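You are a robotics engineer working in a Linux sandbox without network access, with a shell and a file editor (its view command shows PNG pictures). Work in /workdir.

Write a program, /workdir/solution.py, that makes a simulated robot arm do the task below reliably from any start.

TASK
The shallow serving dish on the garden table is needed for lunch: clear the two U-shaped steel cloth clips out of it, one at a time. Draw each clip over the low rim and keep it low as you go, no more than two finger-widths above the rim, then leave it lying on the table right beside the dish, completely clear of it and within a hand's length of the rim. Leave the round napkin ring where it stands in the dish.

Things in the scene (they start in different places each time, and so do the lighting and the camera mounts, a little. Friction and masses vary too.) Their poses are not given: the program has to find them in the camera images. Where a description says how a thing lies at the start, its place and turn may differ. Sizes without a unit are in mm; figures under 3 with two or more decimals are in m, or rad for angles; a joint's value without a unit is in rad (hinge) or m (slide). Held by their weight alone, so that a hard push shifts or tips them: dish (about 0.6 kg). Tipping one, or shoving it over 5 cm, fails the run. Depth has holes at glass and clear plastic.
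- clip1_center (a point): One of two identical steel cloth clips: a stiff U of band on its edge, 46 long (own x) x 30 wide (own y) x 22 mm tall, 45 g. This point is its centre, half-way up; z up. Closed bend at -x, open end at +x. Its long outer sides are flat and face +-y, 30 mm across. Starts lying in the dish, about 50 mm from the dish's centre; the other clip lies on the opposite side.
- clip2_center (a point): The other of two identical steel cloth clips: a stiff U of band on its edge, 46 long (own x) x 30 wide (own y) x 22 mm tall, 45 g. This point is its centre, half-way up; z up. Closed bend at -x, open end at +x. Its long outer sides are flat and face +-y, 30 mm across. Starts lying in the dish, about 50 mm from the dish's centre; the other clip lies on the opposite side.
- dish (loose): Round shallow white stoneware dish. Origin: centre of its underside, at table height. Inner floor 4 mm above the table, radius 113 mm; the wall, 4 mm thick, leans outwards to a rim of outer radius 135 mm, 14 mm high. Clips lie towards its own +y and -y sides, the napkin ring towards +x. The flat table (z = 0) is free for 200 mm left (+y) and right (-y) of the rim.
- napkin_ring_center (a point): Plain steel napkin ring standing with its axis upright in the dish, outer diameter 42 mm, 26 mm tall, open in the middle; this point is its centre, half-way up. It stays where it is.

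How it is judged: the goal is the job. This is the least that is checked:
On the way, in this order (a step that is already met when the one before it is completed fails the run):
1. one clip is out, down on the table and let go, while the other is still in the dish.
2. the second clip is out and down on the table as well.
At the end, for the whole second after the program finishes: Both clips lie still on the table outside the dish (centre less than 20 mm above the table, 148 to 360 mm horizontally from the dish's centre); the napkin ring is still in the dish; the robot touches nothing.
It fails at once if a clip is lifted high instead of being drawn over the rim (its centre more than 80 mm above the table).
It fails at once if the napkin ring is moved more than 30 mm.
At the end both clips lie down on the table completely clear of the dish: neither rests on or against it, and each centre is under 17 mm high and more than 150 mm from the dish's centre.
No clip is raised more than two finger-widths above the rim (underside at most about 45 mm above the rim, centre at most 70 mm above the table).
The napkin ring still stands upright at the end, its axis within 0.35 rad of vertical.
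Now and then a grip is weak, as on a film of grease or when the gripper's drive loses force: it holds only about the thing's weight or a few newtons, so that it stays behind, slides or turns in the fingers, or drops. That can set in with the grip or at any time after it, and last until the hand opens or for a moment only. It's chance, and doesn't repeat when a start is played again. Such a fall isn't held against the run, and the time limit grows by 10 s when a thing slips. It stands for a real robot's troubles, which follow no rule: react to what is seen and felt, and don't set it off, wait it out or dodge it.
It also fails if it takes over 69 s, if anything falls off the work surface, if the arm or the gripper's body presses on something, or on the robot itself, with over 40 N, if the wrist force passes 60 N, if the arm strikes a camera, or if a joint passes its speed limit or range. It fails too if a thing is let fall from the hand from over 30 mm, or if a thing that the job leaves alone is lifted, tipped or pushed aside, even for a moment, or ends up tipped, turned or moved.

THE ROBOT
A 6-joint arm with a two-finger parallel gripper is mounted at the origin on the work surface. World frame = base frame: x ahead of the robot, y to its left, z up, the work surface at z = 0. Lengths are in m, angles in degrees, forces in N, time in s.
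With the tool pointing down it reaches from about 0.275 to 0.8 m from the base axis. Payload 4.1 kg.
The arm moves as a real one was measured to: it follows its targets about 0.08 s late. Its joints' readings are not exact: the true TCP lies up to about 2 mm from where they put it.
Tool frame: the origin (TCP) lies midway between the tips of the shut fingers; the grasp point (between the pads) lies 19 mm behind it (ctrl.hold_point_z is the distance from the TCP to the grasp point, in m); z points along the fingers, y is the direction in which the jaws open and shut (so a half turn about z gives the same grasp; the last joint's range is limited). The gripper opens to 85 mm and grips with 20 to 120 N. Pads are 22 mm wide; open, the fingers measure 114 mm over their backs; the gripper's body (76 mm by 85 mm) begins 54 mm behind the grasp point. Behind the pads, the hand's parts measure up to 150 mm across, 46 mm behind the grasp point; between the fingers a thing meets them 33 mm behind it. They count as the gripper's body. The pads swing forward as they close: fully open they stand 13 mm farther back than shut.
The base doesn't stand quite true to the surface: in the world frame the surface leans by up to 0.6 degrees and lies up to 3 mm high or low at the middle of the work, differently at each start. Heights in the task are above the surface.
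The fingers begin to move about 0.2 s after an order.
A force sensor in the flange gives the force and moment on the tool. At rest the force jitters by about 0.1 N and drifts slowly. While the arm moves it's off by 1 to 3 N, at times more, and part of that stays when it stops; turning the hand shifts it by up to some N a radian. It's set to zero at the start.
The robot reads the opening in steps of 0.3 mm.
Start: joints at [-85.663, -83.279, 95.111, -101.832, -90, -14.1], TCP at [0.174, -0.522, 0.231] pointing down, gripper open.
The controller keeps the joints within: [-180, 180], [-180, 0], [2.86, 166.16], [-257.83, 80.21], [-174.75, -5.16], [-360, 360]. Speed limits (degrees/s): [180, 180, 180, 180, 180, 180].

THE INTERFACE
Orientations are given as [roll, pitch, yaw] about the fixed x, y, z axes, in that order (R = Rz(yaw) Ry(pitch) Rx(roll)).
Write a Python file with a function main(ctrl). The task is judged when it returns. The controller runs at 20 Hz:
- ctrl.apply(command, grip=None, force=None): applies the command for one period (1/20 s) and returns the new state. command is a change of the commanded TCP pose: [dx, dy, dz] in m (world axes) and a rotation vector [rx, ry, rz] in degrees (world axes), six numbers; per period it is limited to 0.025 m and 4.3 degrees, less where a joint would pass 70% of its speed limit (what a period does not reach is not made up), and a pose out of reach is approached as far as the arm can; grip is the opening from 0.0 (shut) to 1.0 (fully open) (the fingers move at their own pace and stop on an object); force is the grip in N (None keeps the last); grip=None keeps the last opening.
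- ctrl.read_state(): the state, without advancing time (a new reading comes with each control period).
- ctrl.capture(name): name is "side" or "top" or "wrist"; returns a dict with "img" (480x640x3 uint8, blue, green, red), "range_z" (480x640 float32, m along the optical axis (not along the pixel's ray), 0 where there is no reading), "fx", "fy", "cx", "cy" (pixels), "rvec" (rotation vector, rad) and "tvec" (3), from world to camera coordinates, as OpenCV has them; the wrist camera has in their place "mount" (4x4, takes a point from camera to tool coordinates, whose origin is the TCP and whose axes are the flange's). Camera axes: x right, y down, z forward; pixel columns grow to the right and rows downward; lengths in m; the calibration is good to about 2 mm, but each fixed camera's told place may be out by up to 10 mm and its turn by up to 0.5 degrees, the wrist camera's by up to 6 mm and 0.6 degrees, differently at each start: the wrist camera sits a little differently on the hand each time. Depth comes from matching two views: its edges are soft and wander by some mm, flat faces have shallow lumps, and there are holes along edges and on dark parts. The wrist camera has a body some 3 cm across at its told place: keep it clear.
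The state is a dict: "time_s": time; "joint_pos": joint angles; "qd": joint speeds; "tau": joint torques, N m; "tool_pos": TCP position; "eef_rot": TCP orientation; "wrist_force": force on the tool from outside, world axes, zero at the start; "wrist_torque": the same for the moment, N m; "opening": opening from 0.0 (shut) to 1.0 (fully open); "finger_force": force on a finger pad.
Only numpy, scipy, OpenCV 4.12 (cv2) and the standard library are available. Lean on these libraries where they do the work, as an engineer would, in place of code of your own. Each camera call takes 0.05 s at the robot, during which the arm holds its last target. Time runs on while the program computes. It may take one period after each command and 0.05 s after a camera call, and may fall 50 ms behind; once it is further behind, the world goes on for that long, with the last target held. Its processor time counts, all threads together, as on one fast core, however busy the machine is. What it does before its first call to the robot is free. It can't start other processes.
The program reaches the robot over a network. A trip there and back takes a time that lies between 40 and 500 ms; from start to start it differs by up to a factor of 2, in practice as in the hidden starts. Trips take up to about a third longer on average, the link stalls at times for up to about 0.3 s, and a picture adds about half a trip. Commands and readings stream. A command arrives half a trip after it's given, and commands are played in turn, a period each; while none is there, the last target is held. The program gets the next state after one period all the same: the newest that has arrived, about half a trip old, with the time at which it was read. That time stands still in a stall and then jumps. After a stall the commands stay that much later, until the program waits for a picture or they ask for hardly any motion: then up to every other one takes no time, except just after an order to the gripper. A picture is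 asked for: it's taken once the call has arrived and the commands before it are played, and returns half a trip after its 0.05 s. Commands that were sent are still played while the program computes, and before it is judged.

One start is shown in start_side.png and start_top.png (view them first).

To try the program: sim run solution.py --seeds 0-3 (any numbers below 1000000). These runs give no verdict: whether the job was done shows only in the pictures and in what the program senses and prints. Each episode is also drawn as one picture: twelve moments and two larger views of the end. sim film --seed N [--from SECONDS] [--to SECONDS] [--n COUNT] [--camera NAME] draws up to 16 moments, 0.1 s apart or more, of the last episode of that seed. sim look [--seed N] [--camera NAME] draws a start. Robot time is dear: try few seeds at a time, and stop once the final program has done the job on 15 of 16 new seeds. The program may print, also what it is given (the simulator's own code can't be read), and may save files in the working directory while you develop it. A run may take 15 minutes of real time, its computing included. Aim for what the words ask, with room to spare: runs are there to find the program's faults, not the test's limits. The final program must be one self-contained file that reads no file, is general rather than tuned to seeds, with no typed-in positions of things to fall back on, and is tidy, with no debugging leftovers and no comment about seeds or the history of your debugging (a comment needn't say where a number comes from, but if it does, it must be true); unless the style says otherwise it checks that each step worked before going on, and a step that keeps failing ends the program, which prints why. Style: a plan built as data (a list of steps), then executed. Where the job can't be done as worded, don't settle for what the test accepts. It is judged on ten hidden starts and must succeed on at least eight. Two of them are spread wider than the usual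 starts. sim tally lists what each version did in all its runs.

View /workdir/start_side.png

View /workdir/start_top.png

```bash
cd /workdir; ls -la; sim --help; sim run --help; sim look --help; sim film --help; python3 -c "import sys; print(sys.version)"; nproc
```

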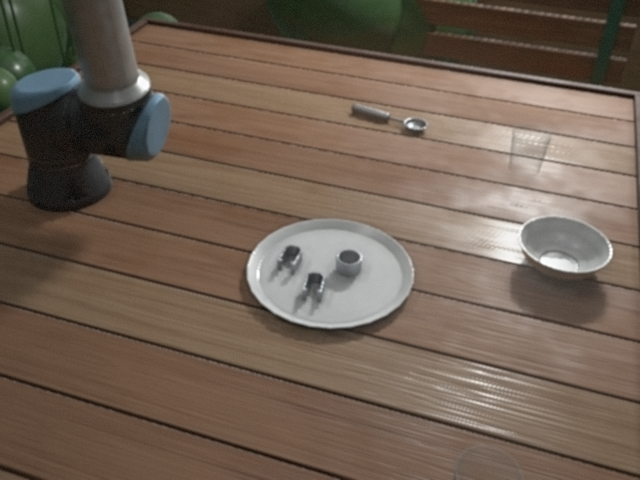

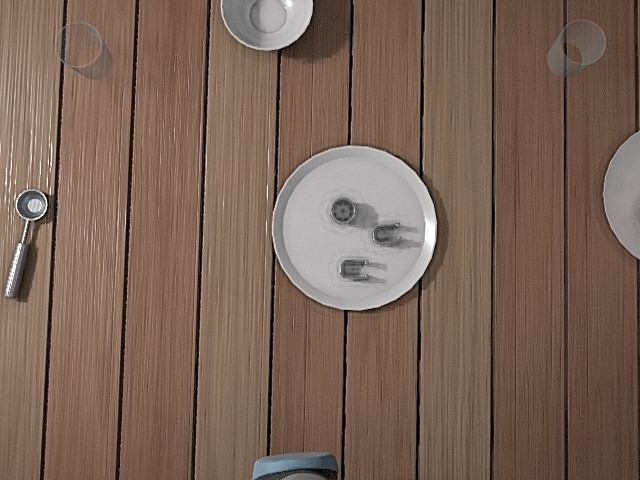

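```text
total 824
drwxr-xr-x  3 agent agent   4096 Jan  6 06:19 .
drwxr-xr-x 23 root  root    4096 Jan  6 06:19 ..
drwxr-xr-x  2 agent agent   4096 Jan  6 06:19 pics
-rw-r--r--  1 agent agent 385271 Jan  1  1970 start_side.png
-rw-r--r--  1 agent agent 438342 Jan  1  1970 start_top.png
usage: sim [-h] {run,look,film,tally} ...

positional arguments:
  {run,look,film,tally}

options:
  -h, --help            show this help message and exit
usage: sim run [-h] [--seeds SEEDS] [--film] program

positional arguments:
  program

options:
  -h, --help     show this help message and exit
  --seeds SEEDS
  --film
usage: sim look [-h] [--seed SEED] [--camera CAMERA]

options:
  -h, --help       show this help message and exit
  --seed SEED
  --camera CAMERA
usage: sim film [-h] [--seed SEED] [--from START] [--to STOP] [--n N]
                [--camera CAMERA]

options:
  -h, --help       show this help message and exit
  --seed SEED
  --from START
  --to STOP
  --n N
  --camera CAMERA
3.13.15 (main, Aug  5 2026, 12:25:43) [GCC 15.3.0]
4
```

```bash
cd /workdir; for s in 1 2 3 4 5 6; do sim look --seed $s --camera top; done; sim look --seed 1 --camera wrist; ls -la pics; sim tally
```

```text
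picture: /workdir/pics/look_1.png
picture: /workdir/pics/look_2.png
picture: /workdir/pics/look_3.png
picture: /workdir/pics/look_4.png
picture: /workdir/pics/look_5.png
picture: /workdir/pics/look_6.png
picture: /workdir/pics/look_7.png
total 2896
drwxr-xr-x 2 agent agent   4096 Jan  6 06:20 .
drwxr-xr-x 3 agent agent   4096 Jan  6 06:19 ..
-rw-r--r-- 1 agent agent 421774 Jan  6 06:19 look_1.png
-rw-r--r-- 1 agent agent 431334 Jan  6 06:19 look_2.png
-rw-r--r-- 1 agent agent 428717 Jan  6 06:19 look_3.png
-rw-r--r-- 1 agent agent 429363 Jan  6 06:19 look_4.png
-rw-r--r-- 1 agent agent 431887 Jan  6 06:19 look_5.png
-rw-r--r-- 1 agent agent 428342 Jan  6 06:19 look_6.png
-rw-r--r-- 1 agent agent 374002 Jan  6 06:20 look_7.png
no runs yet
```

```bash
cd /workdir; python3 -c "
import cv2,numpy as np
im=[cv2.imread(f'pics/look_{i}.png') for i in range(1,8)]
print([i.shape for i in im])
cv2.imwrite('m.png',np.vstack([np.hstack(im[:3]),np.hstack(im[3:6])]))"
```

View /workdir/m.png

View /workdir/pics/look_7.png

```text
[(480, 640, 3), (480, 640, 3), (480, 640, 3), (480, 640, 3), (480, 640, 3), (480, 640, 3), (480, 640, 3)]
```

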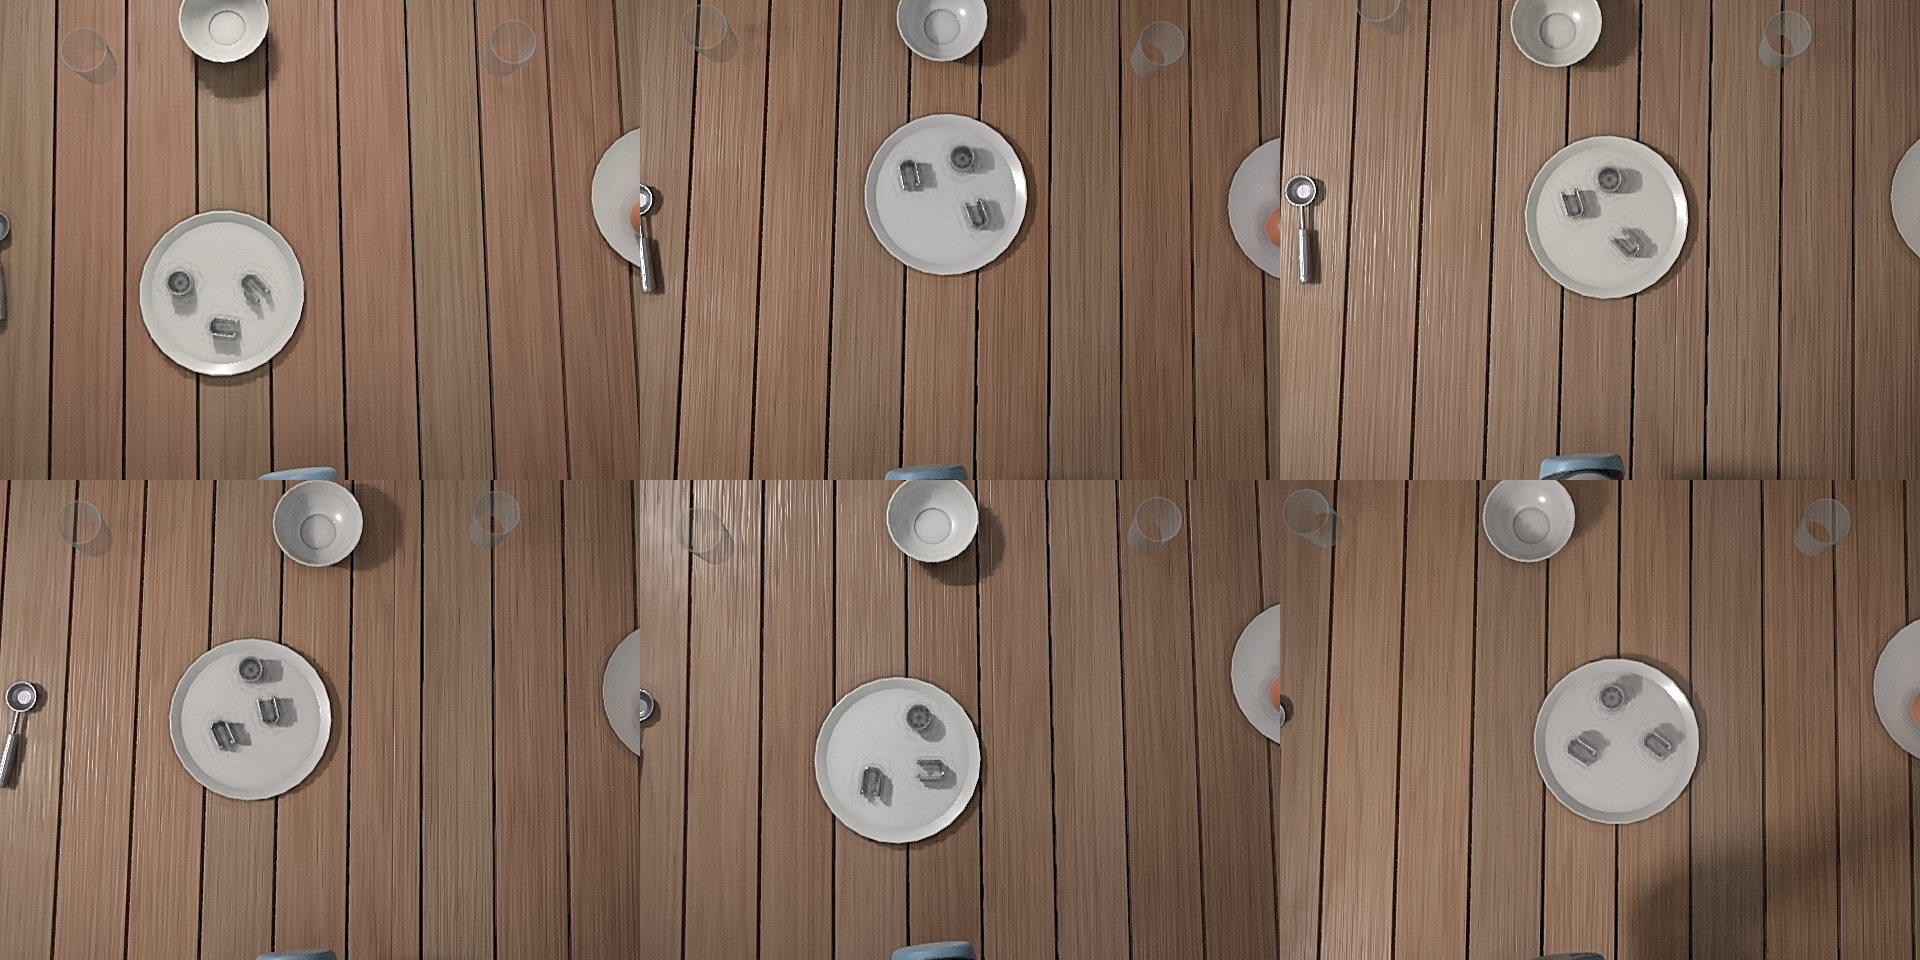

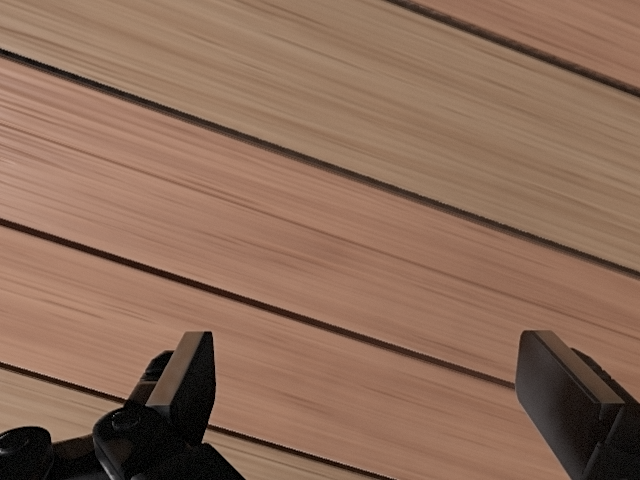

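```bash
cd /workdir; mkdir -p data; cat > probe0.py <<'E'
import numpy as np, pickle, time
def main(ctrl):
    s=ctrl.read_state(); print(s, ctrl.hold_point_z, [a for a in dir(ctrl) if a[0]!='_'])
    d={}
    for n in ('top','side','wrist'):
        d[n]=ctrl.capture(n); print(n,{k:v for k,v in d[n].items() if k not in('img','range_z')}, ctrl.read_state()['time_s'])
    d['s']=s
    pickle.dump(d,open('data/p0.pkl','wb'))
E
sim run probe0.py --seeds 1
```

```text
seed 1: ran (1.74 s)
  peaks (forces smoothed over 0.04 s; joint_speed as a share of its limit): {'wrist_N': 0.02, 'joint_speed': 0.0}
  printed:
    {'time_s': 0.0, 'joint_pos': array([ -85.66246158,  -83.27872797,   95.11145236, -101.83293484,
            -89.99952291,  -14.09957461]), 'qd': array([ 0.01988856,  0.03537243, -0.05862393, -0.01135791,  0.08076213,
            0.04423146]), 'tau': array([  0.29524235, -27.74176093, -22.63145343,  -2.56829454,
             0.06560014,   0.05339531]), 'tool_pos': array([ 0.17396157, -0.52175028,  0.23129786]), 'eef_rot': array([-1.79999589e+02, -3.20341721e-04, -7.15628870e+01]), 'wrist_force': array([0., 0., 0.]), 'wrist_torque': array([0.00739546, 0.00493002, 0.00278669]), 'finger_force': 0.0, 'opening': 1.0001405152224825} 0.0187 ['Unreachable', 'apply', 'capture', 'hold_point_z', 'read_state']
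    top {'fx': 726.4806211683789, 'fy': 726.4806211683789, 'cx': 324.3526840240543, 'cy': 245.0278041272993, 'rvec': array([ 2.1530666 , -2.19703313,  0.0906985 ]), 'tvec': array([-0.00792569,  0.52516877,  1.15978098])} 0.1083
    side {'fx': 702.2563910011067, 'fy': 702.2563910011067, 'cx': 330.05286916925553, 'cy': 232.82263306632882, 'rvec': array([ 2.22211781,  0.26646917, -0.17467647]), 'tvec': array([-0.50545606, -0.05224954,  1.30417192])} 0.2583
    wrist {'fx': 508.33667198696014, 'fy': 508.33667198696014, 'cx': 313.6921797128797, 'cy': 238.7902672471089, 'mount': array([[-1.92788775e-04, -9.61351983e-01, -2.75322226e-01,
             6.98758441e-02],
           [ 9.99998726e-01,  2.50952633e-04, -1.57648857e-03,
            -1.90266303e-02],
           [ 1.58465325e-03, -2.75322179e-01,  9.61350710e-01,
            -1.42305593e-01],
           [ 0.00000000e+00,  0.00000000e+00,  0.00000000e+00,
             1.00000000e+00]])} 0.4167
1 run
```

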